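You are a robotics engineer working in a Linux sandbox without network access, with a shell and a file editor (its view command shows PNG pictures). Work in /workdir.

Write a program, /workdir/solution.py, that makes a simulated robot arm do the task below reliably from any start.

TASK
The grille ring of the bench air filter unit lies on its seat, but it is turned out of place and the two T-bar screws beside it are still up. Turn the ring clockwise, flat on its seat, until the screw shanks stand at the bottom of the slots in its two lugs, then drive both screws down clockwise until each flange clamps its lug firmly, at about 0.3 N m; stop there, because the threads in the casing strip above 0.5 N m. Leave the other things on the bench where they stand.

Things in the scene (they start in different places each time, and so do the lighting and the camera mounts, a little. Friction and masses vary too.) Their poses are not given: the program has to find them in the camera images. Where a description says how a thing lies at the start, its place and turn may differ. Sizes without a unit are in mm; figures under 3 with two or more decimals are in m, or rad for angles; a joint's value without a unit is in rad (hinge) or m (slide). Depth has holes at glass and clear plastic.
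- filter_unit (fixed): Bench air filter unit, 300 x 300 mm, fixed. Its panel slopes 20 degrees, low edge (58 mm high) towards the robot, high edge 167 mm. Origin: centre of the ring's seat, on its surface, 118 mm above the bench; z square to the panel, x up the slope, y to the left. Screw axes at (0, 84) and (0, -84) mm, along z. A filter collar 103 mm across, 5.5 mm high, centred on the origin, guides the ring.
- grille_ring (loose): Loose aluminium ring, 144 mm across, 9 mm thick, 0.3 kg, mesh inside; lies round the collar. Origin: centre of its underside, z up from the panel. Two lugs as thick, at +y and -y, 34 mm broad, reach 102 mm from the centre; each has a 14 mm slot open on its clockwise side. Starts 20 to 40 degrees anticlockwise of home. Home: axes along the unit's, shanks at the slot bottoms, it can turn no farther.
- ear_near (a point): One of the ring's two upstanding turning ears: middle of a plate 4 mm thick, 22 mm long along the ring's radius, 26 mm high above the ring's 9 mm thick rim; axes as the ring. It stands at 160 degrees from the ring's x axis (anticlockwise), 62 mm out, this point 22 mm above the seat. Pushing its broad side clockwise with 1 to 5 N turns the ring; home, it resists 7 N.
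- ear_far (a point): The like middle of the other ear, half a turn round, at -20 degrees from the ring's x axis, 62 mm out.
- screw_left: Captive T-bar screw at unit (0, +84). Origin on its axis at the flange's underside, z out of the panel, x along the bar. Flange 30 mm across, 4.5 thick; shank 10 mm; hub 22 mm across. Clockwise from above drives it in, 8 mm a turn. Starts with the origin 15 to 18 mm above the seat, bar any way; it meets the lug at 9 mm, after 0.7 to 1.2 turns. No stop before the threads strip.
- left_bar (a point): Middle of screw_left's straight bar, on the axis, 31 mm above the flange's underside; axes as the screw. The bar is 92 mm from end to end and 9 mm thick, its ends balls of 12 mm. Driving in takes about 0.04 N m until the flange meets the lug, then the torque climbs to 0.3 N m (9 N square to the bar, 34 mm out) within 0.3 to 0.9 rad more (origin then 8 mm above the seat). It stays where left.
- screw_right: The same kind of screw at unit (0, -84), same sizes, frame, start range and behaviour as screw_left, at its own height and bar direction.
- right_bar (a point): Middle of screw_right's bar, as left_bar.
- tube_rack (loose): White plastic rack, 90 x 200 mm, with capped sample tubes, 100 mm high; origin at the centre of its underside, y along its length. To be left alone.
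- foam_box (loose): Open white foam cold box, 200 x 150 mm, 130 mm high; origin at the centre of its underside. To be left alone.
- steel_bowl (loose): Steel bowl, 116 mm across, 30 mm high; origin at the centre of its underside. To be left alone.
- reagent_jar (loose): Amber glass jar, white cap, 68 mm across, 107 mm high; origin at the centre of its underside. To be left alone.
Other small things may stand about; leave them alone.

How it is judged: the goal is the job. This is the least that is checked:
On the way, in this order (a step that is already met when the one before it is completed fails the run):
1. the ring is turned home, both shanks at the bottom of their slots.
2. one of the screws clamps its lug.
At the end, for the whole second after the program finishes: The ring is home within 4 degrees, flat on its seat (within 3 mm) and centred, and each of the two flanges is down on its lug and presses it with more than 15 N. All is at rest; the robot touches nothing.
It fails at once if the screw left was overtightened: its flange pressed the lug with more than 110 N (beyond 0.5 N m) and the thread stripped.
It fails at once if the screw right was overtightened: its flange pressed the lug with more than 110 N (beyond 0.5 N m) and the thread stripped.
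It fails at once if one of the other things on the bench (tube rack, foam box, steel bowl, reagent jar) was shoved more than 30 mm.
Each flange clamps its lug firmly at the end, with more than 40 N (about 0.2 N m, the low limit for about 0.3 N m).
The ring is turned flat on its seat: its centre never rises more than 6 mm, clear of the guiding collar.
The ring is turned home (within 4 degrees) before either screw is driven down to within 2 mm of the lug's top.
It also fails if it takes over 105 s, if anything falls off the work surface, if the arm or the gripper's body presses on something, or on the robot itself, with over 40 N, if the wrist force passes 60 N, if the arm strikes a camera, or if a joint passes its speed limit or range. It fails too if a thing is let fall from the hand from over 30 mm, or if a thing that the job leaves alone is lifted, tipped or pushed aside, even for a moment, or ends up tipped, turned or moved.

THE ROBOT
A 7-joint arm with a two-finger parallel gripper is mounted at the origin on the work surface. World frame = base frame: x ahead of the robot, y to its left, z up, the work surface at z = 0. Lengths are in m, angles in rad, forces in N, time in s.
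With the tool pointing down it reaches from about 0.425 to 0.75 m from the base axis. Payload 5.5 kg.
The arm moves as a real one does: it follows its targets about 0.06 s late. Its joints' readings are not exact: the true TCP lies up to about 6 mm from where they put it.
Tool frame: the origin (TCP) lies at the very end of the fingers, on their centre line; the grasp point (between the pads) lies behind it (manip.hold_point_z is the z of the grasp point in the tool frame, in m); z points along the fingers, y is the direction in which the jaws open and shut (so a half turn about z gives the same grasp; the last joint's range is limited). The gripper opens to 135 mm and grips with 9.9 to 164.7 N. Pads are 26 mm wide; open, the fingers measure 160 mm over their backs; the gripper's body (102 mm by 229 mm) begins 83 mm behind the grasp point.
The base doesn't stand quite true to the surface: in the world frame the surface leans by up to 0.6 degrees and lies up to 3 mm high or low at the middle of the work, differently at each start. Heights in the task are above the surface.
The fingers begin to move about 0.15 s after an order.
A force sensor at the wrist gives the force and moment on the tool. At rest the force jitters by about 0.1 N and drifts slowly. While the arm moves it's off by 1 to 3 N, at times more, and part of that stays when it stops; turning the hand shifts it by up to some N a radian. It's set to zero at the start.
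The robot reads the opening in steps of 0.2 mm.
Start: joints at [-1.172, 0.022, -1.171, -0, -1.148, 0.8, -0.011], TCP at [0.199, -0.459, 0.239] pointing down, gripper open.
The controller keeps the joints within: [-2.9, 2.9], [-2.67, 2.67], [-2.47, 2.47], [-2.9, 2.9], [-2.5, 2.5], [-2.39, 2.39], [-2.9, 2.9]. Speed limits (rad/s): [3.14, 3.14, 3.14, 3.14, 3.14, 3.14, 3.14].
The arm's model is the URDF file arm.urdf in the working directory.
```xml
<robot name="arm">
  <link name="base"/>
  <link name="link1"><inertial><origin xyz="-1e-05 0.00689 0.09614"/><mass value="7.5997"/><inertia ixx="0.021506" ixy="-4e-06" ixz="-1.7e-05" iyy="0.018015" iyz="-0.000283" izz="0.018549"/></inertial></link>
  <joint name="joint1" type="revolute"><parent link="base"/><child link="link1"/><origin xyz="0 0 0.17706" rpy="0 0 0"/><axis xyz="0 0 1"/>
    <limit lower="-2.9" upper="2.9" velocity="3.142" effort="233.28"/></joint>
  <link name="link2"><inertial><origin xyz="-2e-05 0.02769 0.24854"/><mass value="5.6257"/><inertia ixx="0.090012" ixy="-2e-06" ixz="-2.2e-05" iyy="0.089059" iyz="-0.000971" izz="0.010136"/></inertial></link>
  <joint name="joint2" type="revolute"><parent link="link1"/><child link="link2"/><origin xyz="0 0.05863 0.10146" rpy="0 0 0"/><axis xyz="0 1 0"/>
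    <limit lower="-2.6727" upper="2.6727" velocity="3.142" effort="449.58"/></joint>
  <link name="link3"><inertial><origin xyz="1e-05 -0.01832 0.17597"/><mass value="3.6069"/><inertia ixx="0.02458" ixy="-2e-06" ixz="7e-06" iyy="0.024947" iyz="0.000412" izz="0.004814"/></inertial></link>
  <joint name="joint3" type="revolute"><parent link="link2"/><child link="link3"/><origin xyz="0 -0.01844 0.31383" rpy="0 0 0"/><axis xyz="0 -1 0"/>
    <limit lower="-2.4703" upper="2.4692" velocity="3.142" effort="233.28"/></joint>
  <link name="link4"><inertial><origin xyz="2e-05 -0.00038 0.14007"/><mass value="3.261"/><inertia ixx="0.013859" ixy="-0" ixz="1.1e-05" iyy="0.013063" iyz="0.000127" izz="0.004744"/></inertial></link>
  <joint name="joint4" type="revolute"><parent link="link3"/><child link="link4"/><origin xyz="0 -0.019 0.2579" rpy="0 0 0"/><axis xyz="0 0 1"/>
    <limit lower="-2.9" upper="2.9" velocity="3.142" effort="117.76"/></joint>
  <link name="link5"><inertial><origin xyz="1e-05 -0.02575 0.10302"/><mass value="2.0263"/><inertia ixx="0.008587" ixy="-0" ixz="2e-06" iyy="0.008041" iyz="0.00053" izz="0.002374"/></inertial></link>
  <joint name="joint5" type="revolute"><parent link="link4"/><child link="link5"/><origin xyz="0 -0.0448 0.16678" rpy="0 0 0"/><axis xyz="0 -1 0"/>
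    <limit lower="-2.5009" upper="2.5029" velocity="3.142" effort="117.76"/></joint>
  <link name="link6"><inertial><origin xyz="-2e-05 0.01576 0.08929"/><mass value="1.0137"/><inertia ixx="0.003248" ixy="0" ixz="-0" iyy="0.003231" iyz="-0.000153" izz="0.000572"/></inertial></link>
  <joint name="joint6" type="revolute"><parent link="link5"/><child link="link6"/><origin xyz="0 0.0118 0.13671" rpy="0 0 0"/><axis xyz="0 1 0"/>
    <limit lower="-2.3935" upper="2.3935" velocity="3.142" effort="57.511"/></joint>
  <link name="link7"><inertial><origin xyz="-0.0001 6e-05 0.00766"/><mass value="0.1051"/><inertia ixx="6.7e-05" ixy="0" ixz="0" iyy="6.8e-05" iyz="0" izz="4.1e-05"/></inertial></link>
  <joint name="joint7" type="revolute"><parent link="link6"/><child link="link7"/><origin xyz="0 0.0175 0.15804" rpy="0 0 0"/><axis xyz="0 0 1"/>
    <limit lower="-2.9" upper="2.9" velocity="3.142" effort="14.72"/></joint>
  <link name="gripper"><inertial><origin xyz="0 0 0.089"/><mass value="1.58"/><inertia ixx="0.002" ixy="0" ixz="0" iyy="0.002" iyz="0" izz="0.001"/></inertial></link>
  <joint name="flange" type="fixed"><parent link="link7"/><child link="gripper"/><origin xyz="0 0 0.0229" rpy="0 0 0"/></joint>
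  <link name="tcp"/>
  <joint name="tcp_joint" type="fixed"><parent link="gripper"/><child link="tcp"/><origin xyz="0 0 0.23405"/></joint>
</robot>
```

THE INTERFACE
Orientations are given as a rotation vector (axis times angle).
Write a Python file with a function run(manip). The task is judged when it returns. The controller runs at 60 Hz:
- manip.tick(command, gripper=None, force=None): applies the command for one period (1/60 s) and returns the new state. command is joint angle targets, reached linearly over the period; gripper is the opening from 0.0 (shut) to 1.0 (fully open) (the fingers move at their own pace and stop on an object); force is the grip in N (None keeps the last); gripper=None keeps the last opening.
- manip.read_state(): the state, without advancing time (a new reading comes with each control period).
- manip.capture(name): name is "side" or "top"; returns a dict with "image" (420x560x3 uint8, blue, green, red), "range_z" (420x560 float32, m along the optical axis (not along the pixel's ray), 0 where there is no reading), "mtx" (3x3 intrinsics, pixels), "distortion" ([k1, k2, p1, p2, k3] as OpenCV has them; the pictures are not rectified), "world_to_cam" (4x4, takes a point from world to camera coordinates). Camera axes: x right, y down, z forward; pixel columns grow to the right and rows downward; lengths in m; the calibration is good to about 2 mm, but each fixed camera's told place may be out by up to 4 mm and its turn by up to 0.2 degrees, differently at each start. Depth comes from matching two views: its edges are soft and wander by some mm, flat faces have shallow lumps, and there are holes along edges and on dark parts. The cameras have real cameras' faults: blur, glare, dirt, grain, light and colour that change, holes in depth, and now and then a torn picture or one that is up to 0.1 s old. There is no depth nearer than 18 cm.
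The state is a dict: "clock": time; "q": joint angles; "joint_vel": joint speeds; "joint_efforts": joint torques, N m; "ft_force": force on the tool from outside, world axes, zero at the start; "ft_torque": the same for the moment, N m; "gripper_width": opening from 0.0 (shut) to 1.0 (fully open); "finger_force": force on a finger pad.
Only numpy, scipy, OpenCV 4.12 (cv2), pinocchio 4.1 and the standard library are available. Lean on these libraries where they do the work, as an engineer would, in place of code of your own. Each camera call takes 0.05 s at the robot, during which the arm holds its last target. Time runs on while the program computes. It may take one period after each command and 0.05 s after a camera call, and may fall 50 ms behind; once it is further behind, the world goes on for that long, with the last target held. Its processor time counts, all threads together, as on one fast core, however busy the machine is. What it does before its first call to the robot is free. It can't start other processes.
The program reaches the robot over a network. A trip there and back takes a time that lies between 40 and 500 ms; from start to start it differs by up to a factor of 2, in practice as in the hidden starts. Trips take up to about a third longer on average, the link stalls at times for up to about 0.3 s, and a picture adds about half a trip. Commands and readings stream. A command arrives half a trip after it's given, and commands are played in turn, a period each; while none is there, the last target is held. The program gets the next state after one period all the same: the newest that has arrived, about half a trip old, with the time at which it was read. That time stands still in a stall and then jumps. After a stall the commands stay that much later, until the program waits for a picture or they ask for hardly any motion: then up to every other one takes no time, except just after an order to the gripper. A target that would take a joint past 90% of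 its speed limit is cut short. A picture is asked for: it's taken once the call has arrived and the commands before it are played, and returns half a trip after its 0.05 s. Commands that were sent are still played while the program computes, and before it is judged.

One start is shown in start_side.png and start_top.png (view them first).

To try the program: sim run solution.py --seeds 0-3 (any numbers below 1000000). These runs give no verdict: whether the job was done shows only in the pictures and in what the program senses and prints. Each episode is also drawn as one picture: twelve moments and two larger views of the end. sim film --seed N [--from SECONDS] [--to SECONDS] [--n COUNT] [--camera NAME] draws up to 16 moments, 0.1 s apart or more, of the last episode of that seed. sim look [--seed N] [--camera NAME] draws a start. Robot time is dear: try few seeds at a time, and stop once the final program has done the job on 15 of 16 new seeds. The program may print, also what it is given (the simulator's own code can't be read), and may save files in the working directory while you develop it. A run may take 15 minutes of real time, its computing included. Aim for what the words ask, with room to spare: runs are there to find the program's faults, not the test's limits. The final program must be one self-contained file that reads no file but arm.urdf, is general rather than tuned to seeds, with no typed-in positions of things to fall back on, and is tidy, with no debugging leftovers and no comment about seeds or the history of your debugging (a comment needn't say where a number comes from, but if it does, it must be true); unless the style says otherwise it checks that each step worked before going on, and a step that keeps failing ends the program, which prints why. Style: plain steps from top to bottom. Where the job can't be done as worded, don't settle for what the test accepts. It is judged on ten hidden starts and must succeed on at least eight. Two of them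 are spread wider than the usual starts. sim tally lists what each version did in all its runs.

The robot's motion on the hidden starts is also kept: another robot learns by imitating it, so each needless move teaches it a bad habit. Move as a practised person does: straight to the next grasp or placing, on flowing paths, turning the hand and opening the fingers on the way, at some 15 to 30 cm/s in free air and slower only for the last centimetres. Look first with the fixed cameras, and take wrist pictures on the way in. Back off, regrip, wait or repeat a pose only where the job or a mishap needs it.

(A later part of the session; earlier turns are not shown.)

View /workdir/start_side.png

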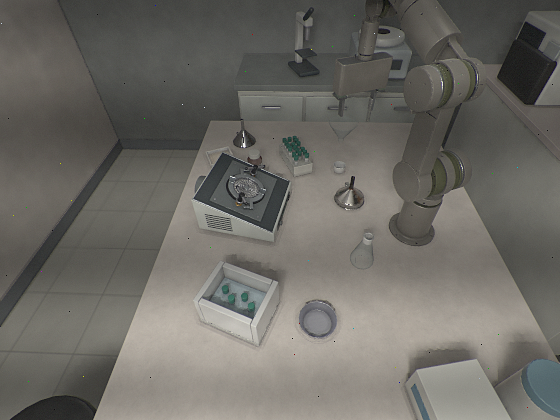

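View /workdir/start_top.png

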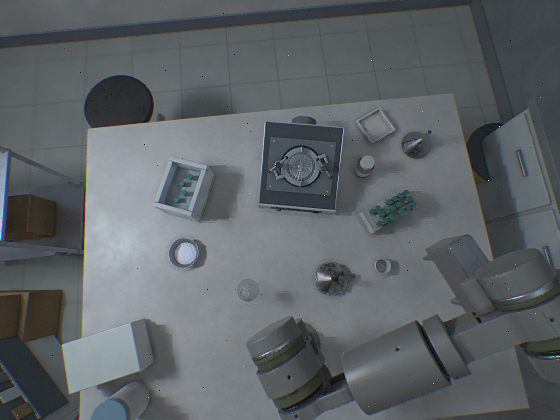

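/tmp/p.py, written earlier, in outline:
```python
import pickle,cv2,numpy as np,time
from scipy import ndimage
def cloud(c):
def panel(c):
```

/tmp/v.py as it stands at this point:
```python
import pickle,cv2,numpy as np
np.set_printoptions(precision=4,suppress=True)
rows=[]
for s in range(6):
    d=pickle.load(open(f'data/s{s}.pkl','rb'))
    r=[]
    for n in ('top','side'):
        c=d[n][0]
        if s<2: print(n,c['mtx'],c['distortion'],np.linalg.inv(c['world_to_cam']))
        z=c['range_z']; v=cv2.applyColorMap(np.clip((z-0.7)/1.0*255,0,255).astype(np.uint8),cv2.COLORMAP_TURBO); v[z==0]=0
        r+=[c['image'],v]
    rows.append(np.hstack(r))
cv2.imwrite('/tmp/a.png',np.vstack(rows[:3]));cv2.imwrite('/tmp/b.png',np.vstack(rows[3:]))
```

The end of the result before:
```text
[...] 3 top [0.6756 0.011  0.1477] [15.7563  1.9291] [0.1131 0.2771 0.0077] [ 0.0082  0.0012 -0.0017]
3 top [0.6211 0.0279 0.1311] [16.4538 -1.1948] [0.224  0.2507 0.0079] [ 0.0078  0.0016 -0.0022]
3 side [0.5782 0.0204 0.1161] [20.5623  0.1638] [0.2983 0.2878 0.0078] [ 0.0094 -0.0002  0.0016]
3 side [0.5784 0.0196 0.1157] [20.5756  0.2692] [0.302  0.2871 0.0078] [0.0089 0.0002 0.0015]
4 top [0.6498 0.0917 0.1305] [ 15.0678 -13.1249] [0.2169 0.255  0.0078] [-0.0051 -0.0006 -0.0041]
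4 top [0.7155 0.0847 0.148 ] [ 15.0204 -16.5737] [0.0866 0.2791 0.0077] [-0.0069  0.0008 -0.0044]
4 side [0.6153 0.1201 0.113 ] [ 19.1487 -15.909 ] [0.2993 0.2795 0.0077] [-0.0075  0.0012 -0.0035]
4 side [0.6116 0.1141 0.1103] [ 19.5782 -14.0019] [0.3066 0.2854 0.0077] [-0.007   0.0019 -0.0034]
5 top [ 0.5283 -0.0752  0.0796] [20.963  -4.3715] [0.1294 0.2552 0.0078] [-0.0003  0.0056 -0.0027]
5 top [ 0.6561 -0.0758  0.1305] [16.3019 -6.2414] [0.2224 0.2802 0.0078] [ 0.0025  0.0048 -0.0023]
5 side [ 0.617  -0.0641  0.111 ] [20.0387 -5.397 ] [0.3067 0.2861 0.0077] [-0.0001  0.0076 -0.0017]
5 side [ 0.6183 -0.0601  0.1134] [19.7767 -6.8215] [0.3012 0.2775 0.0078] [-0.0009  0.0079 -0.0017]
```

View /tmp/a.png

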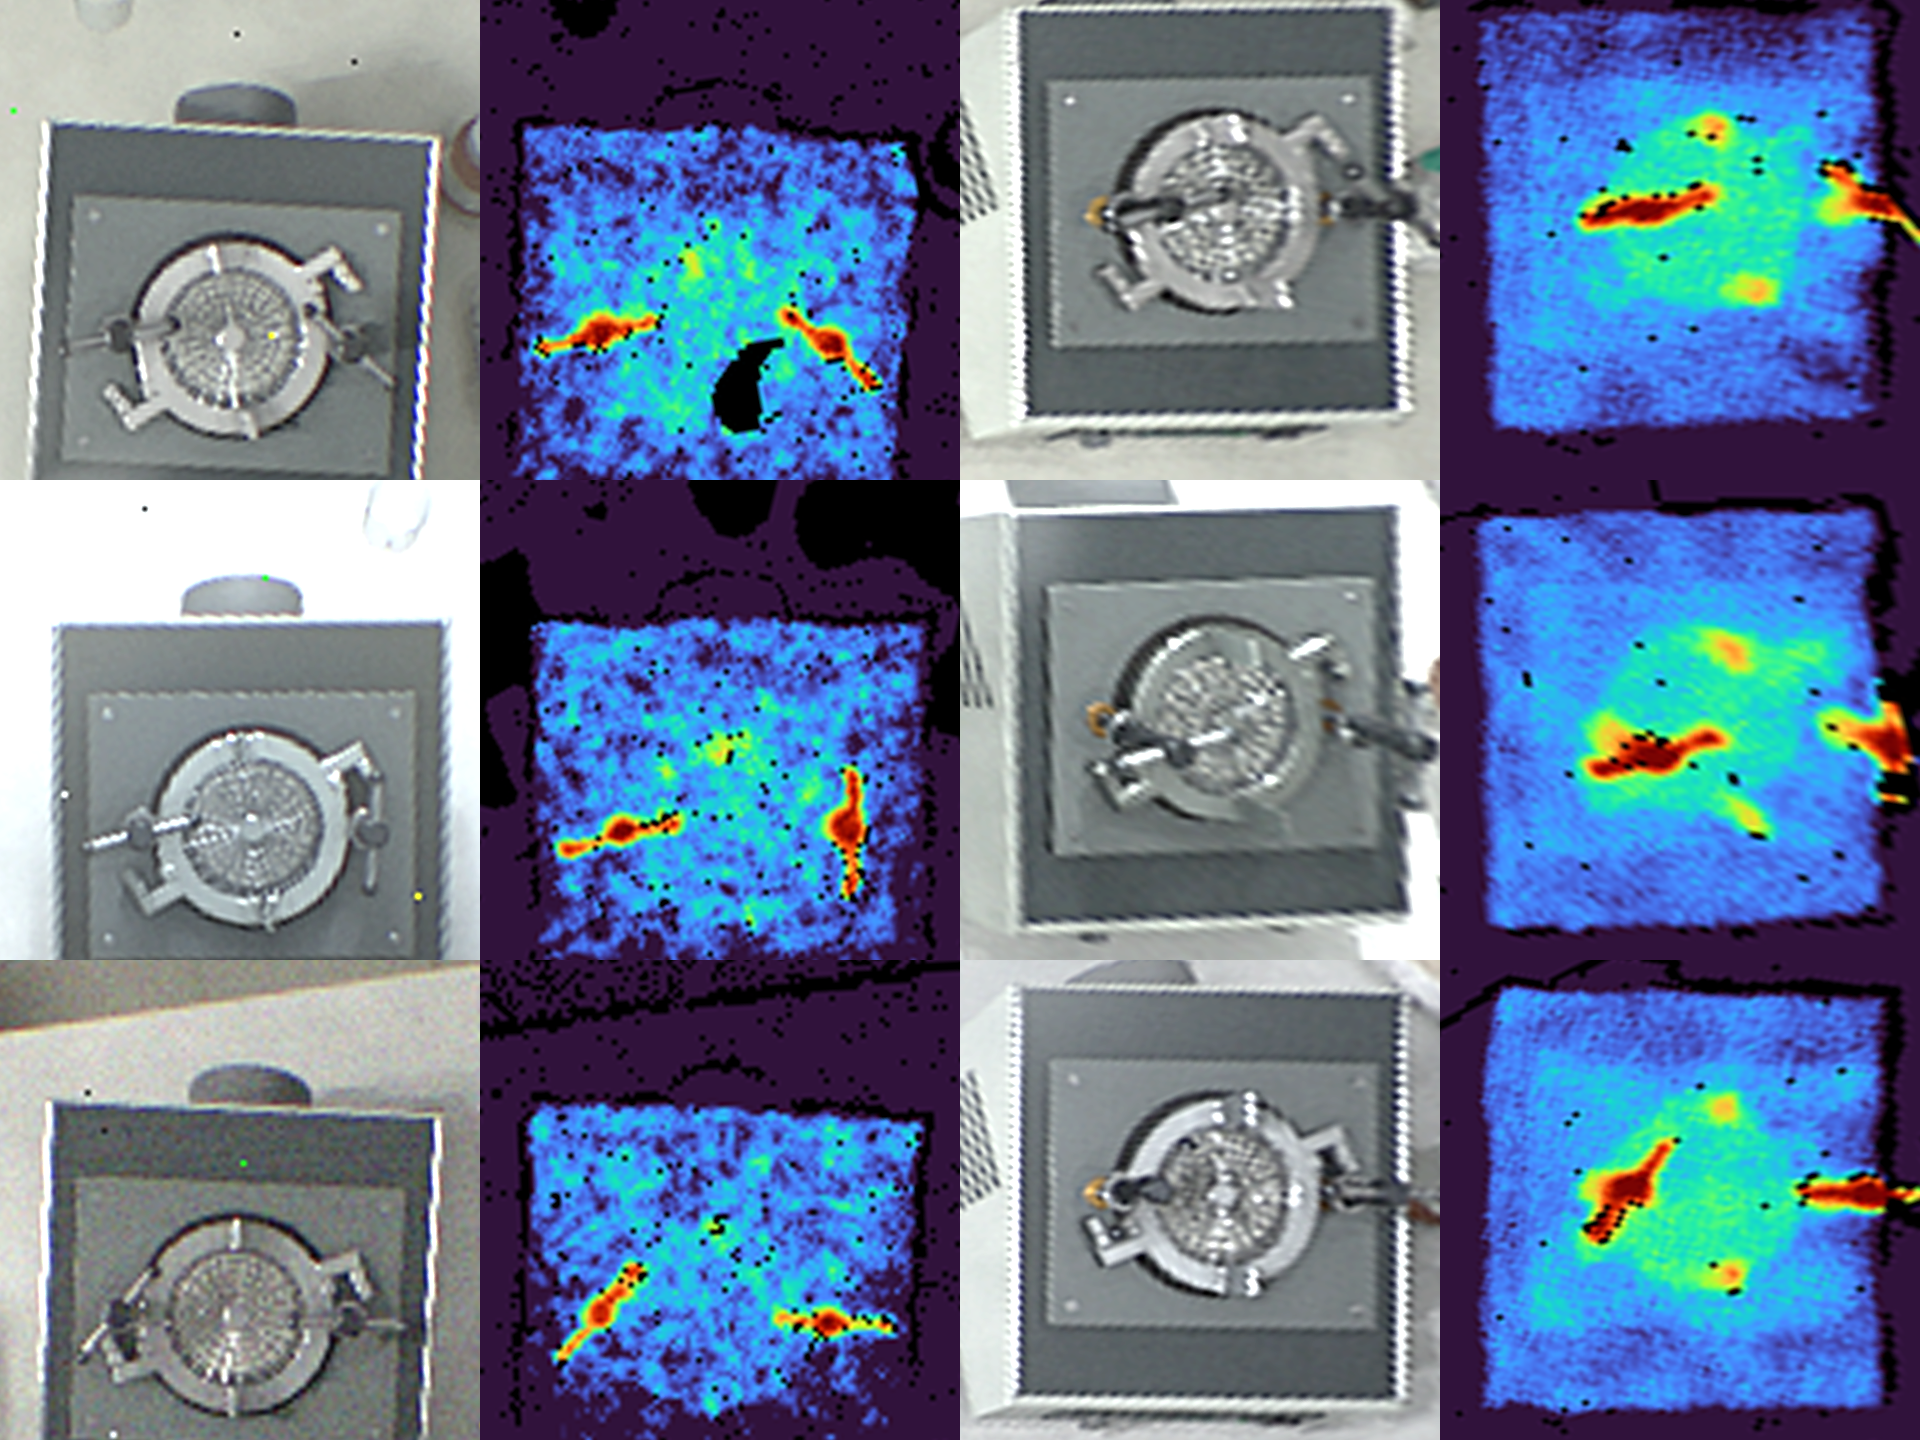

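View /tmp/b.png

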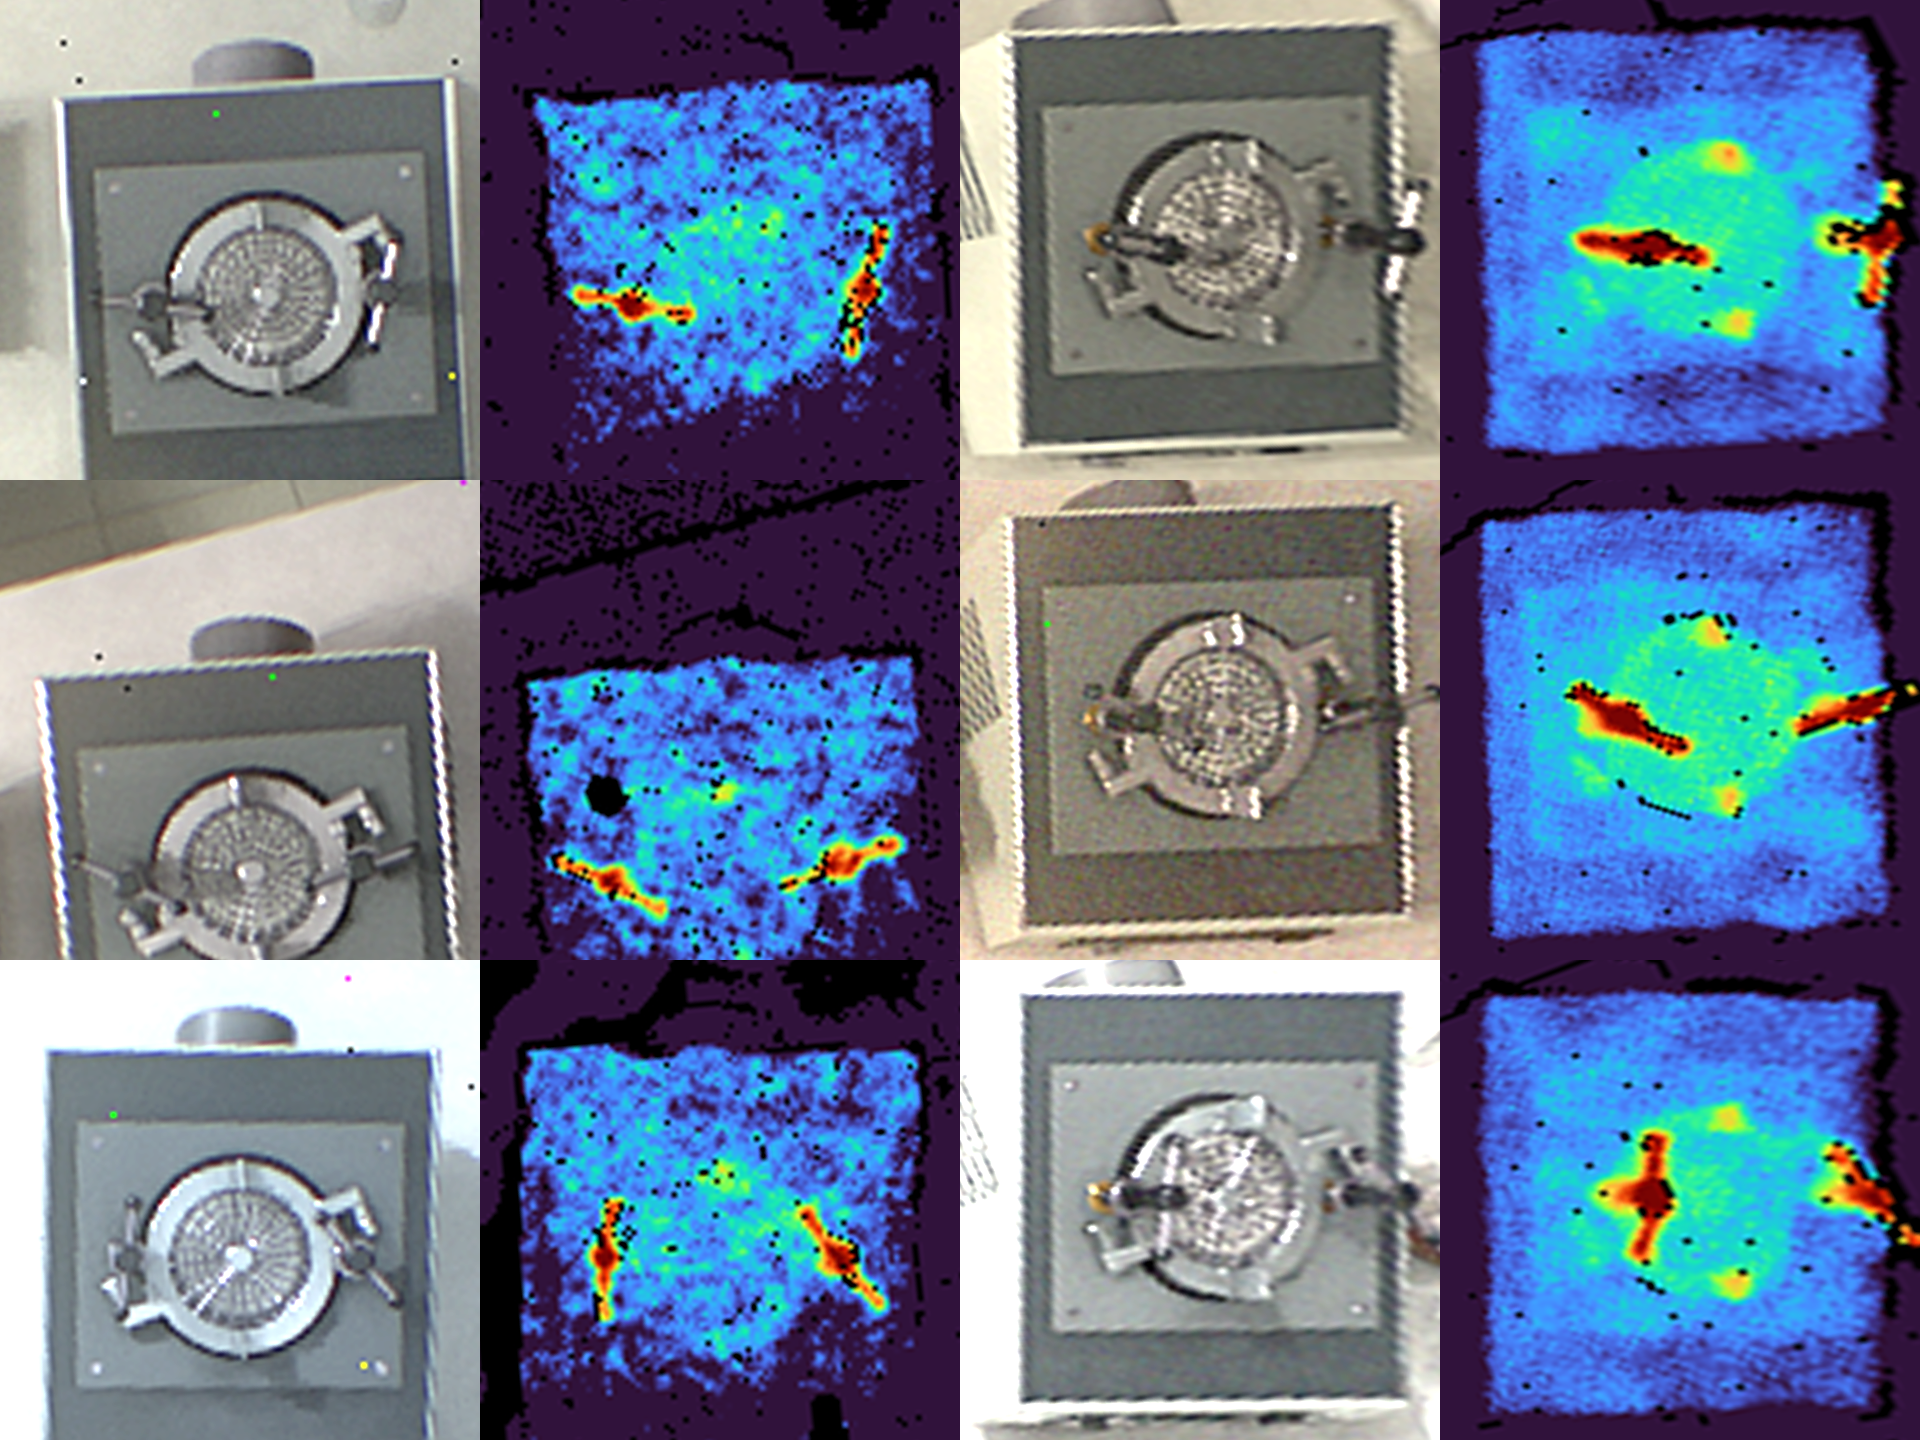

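```bash
cd /workdir; cat > vis.py <<'E'
import cv2
import numpy as np
from scipy import ndimage, optimize
from scipy.spatial.transform import Rotation

SLOPE = np.radians(20)
SEAT_HEIGHT = 0.118
SCREW_Y = 0.084
PANEL = (0.152, 0.142, -0.004)
PLATE = (0.100, 0.120, -0.002)

class View:
    """One picture with its point cloud."""

    def __init__(self, shot):
        self.mtx, self.distortion = shot["mtx"], np.asarray(shot["distortion"], float)
        self.to_cam = np.asarray(shot["world_to_cam"])
        grey = cv2.cvtColor(shot["image"], cv2.COLOR_BGR2GRAY)
        self.shade = np.log(grey.astype(np.float32) + 10)
        depth = shot["range_z"]
        v, u = np.nonzero((depth > 0) & (depth < 1.8))
        rays = cv2.undistortPoints(np.c_[u, v].astype(np.float32)[:, None], self.mtx, self.distortion)[:, 0]
        points = np.c_[rays, np.ones(len(rays))] * depth[v, u, None]
        points = (points - self.to_cam[:3, 3]) @ self.to_cam[:3, :3]
        self.points = points[(points[:, 0] > 0.2) & (np.hypot(points[:, 0], points[:, 1]) < 1.1)]

    def sample(self, points):
        """Log brightness at world points."""
        cam = points.reshape(-1, 3) @ self.to_cam[:3, :3].T + self.to_cam[:3, 3]
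        uv = cv2.projectPoints(cam, np.zeros(3), np.zeros(3), self.mtx, self.distortion)[0][:, 0]
        return ndimage.map_coordinates(self.shade, uv.T[::-1], order=1, mode="nearest").reshape(points.shape[:-1])


def unit_axes(yaw, up=(0, 0, 1)):
    lean = Rotation.from_rotvec(np.cross((0, 0, 1), up))
    return (lean * Rotation.from_euler("ZY", [yaw, -SLOPE])).as_matrix()


def rough_unit(points):
    """Centre and yaw of the panel-sized patch of sloping plane that holds the most points."""
    points = points[(points[:, 2] > 0.05) & (points[:, 2] < 0.18)]
    best = (0, None, None)
    for yaw in np.radians(np.arange(-50, 51, 2)):
        axes = unit_axes(yaw)
        local = points @ axes
        level = np.round((local[:, 2] - local[:, 2].min()) / 0.002).astype(int)
        peak = ndimage.gaussian_filter1d(np.bincount(level).astype(float), 2).argmax()
        flat = local[abs(level - peak) <= 4]
        corner = flat[:, :2].min(0)
        cells = np.round((flat[:, :2] - corner) / 0.005).astype(int)
        grid = np.zeros(cells.max(0) + 1, np.float32)
        grid[tuple(cells.T)] = 1
        cover = ndimage.uniform_filter(grid, (61, 57), mode="constant")
        cover = ndimage.uniform_filter(cover, 5, mode="constant")
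        if cover.max() > best[0]:
            middle = corner + 0.005 * np.array(np.unravel_index(cover.argmax(), cover.shape))
            best = (cover.max(), axes @ np.r_[middle, np.median(flat[:, 2])], yaw)
    return best


def bench_plane(points, near):
    """Height of the bench under a point, and the bench's normal."""
    points = points[np.hypot(*(points[:, :2] - near[:2]).T) < 0.45]
    terms = np.c_[points[:, :2] - near[:2], np.ones(len(points))]
    plane = np.zeros(3)
    for band in (0.02, 0.01, 0.006):
        keep = abs(terms @ plane - points[:, 2]) < band
        plane = np.linalg.lstsq(terms[keep], points[keep, 2], rcond=None)[0]
    return plane[2], np.array([-plane[0], -plane[1], 1.0])


def outline(half_x, half_y, height):
    """Points on a rectangle in the unit's frame, and their outward normals."""
    t = np.linspace(-0.9, 0.9, 24)
    one, zero = np.ones_like(t), np.zeros_like(t)
    sides = [(np.c_[s * half_x * one, t * half_y, height * one], np.c_[s * one, zero, zero]) for s in (1, -1)]
    sides += [(np.c_[t * half_x, s * half_y * one, height * one], np.c_[zero, s * one, zero]) for s in (1, -1)]
    return [np.vstack(part) for part in zip(*sides)]


def fit_unit(view, centre, yaw):
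    """Fit the edges of the dark panel and of the lighter plate on it. Returns origin, yaw, bench normal, contrast."""
    bench, up = bench_plane(view.points, centre)
    (rim, rim_out), (plate, plate_out) = outline(*PANEL), outline(*PLATE)
    edge, to_light = np.vstack([rim, plate]), np.vstack([rim_out, -plate_out])

    def pose(p):
        return np.r_[centre[:2] + p[:2], bench + SEAT_HEIGHT], yaw + p[2] / 0.15

    def cost(p, reach):
        origin, turn = pose(p)
        dark, light = view.sample(origin + np.stack([edge - reach * to_light, edge + reach * to_light]) @ unit_axes(turn, up).T)
        return -np.mean(np.tanh((light - dark) / 0.5))

    p = np.zeros(3)
    for reach in (0.010, 0.005, 0.0025):
        fit = optimize.minimize(cost, p, args=(reach,), method="Nelder-Mead", options={
            "initial_simplex": p + np.vstack([np.zeros(3), reach * np.eye(3)]), "xatol": reach / 20, "fatol": 1})
        p = fit.x
    return *pose(p), up, -fit.fun
E
cat > /tmp/q.py <<'E'
import sys; sys.path[:0]=['/workdir','/tmp']
from vis import *
from p import rect
import pickle,time
np.set_printoptions(precision=4,suppress=True)
acc={'top':[],'side':[]}
for s in range(6):
    d=pickle.load(open(f'data/s{s}.pkl','rb'))
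    for i in range(3):
        t=time.process_time()
        V={n:View(d[n][i]) for n in acc}; t1=time.process_time()
        cov,c,yaw=rough_unit(np.vstack([v.points for v in V.values()])); t2=time.process_time()
        F={n:fit_unit(V[n],c,yaw) for n in V}; t3=time.process_time()
        print(s,'%.2f'%cov,c-F['top'][0],'%.1f'%np.degrees(yaw),F['top'][0],(F['side'][0]-F['top'][0])*1e3,np.degrees([F[n][1] for n in F]),np.array([F[n][3] for n in F]),np.diff([t,t1,t2,t3]))
        for n in V: acc[n].append(rect(d[n][i],F[n][0],unit_axes(F[n][1],F[n][2]),0,res=.0004))
ims=[cv2.convertScaleAbs(np.mean(acc[n],0),alpha=1.6) for n in acc]
cv2.imwrite('/tmp/a.png',np.hstack(ims))
g=np.arange(.18,-.18,-.0004)
for n in acc:
    m=np.mean(acc[n],(0,3))
    for name,pr in (('x',m[:,(abs(g)>.09)&(abs(g)<.11)].mean(1)),('y',m[(abs(g)>.07)&(abs(g)<.085)].mean(0))):
        dd=abs(np.gradient(ndimage.gaussian_filter1d(pr,2)))
        print(n,name,[(round(g[i]*1e3,1),round(dd[i],1)) for i in range(1,len(g)-1) if dd[i]>dd[i-1] and dd[i]>dd[i+1] and dd[i]>.7])
E
python3 /tmp/q.py | sed 's/np.float64//g'
```

View /tmp/a.png

```text
0 0.89 [-0.0035  0.003  -0.0037] -14.0 [ 0.5349 -0.1231  0.1226] [-5.2475  4.7429 -1.6037] [-13.9599 -14.1043] [0.618  0.6788] [0.1108 0.173  0.2456]
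0 0.87 [-0.0031  0.006  -0.0035] -16.0 [ 0.5348 -0.1231  0.1225] [-5.2295  4.7593 -1.3724] [-13.9854 -14.0905] [0.6165 0.6817] [0.0836 0.1585 0.2507]
0 0.87 [-0.0036  0.0075 -0.0048] -16.0 [ 0.5347 -0.1232  0.1229] [-5.0236  4.8483 -1.8815] [-13.9753 -14.1391] [0.6204 0.678 ] [0.071  0.172  0.2328]
1 0.88 [-0.0045  0.0018 -0.005 ] 10.0 [ 0.5529 -0.0133  0.1166] [ 3.0602 -8.9173 -1.9622] [12.8097 12.3828] [0.499  0.5989] [0.0971 0.1756 0.2282]
1 0.88 [-0.0054  0.0024 -0.0052] 10.0 [ 0.5528 -0.0134  0.1166] [ 2.9833 -8.8455 -2.0528] [12.7878 12.2952] [0.4951 0.5915] [0.0892 0.1624 0.2303]
1 0.90 [-0.0009 -0.0003 -0.0039] 10.0 [ 0.5528 -0.0134  0.117 ] [ 3.0139 -8.919  -2.4809] [12.824  12.3063] [0.4999 0.5915] [0.0909 0.1502 0.1981]
2 0.89 [-0.0011  0.0055 -0.0055] -14.0 [0.6323 0.0112 0.1218] [ 2.0234  6.5565 -3.0139] [-11.7073 -12.057 ] [0.6467 0.664 ] [0.1031 0.1743 0.2259]
2 0.90 [ 0.      0.0095 -0.0045] -14.0 [0.6323 0.0111 0.1216] [ 2.0051  6.7945 -2.6421] [-11.6807 -12.0267] [0.6422 0.6684] [0.0982 0.1659 0.2107]
2 0.91 [-0.0036  0.0074 -0.0066] -12.0 [0.6323 0.0112 0.1217] [ 1.9446  6.7565 -2.654 ] [-11.6752 -12.0494] [0.6424 0.6679] [0.1042 0.1822 0.2318]
3 0.90 [-0.0051  0.0024 -0.0013] 2.0 [0.5837 0.0104 0.1151] [-2.3285  4.1183  4.4032] [2.4364 1.9555] [0.5671 0.6331] [0.1264 0.2755 0.1486]
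3 0.88 [-0.0051  0.0049 -0.0017] 2.0 [0.5837 0.0104 0.1149] [-2.4283  4.1109  4.6124] [2.4519 1.9613] [0.5595 0.6378] [0.1163 0.1772 0.2289]
3 0.90 [-0.001   0.0079  0.0005] 0.0 [0.5836 0.0104 0.1151] [-2.3355  4.3212  4.5439] [2.4039 1.9364] [0.5655 0.6369] [0.0909 0.1906 0.2226]
4 0.90 [-0.0027  0.0044 -0.0025] -18.0 [0.6104 0.1066 0.113 ] [2.062  0.8044 1.1872] [-12.1401 -12.1514] [0.5458 0.617 ] [0.109  0.1868 0.2303]
4 0.91 [-0.0031  0.0023 -0.0035] -12.0 [0.6104 0.1065 0.113 ] [1.7966 0.6656 1.2384] [-12.1139 -12.1795] [0.549  0.6232] [0.0937 0.1896 0.2235]
4 0.90 [-0.0024  0.007  -0.0028] -16.0 [0.6104 0.1066 0.1129] [1.9363 0.2697 1.0434] [-12.121  -12.2932] [0.5491 0.6097] [0.0923 0.2051 0.2234]
5 0.88 [ 0.0014  0.0068 -0.0028] -8.0 [ 0.6172 -0.0712  0.1149] [1.7802 1.3478 0.8675] [-6.4689 -6.5115] [0.5066 0.6502] [0.1795 0.2648 0.147 ]
5 0.90 [-0.0031  0.0039 -0.0036] -6.0 [ 0.6172 -0.0711  0.1149] [1.8267 1.3022 0.9084] [-6.5047 -6.5052] [0.5062 0.6498] [0.1102 0.1907 0.2287]
5 0.88 [ 0.0001  0.0064 -0.0035] -8.0 [ 0.6171 -0.0712  0.1155] [2.0278 1.4375 0.3134] [-6.4967 -6.4959] [0.5143 0.6508] [0.1303 0.1407 0.202 ]
top x [((158.4), (1.1)), ((153.2), (7.0)), ((100.0), (2.7)), ((-15.6), (1.0)), ((-80.8), (0.8)), ((-99.2), (2.6)), ((-147.2), (1.3)), ((-152.4), (7.3)), ((-160.0), (4.0)), ((-167.6), (1.1)), ((-173.2), (0.8))]
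top y [((148.8), (2.2)), ((143.6), (7.6)), ((122.8), (2.7)), ((4.0), (1.0)), ((-122.8), (2.4)), ((-138.0), (0.8)), ((-142.8), (9.4)), ((-147.6), (5.6))]
side x [((157.2), (2.3)), ((152.4), (8.5)), ((146.8), (0.8)), ((100.0), (3.3)), ((81.6), (0.8)), ((-99.6), (3.6)), ((-104.8), (0.8)), ((-145.6), (0.8)), ((-152.0), (8.6)), ((-160.0), (4.0)), ((-168.4), (1.3)), ((-176.0), (0.8))]
side y [((157.2), (0.7)), ((150.0), (2.2)), ((145.2), (10.4)), ((138.8), (1.2)), ((129.6), (1.0)), ((123.2), (3.7)), ((116.8), (0.9)), ((-27.2), (1.0)), ((-33.2), (0.8)), ((-123.2), (2.3)), ((-139.2), (7.3)), ((-146.0), (3.2))]
```

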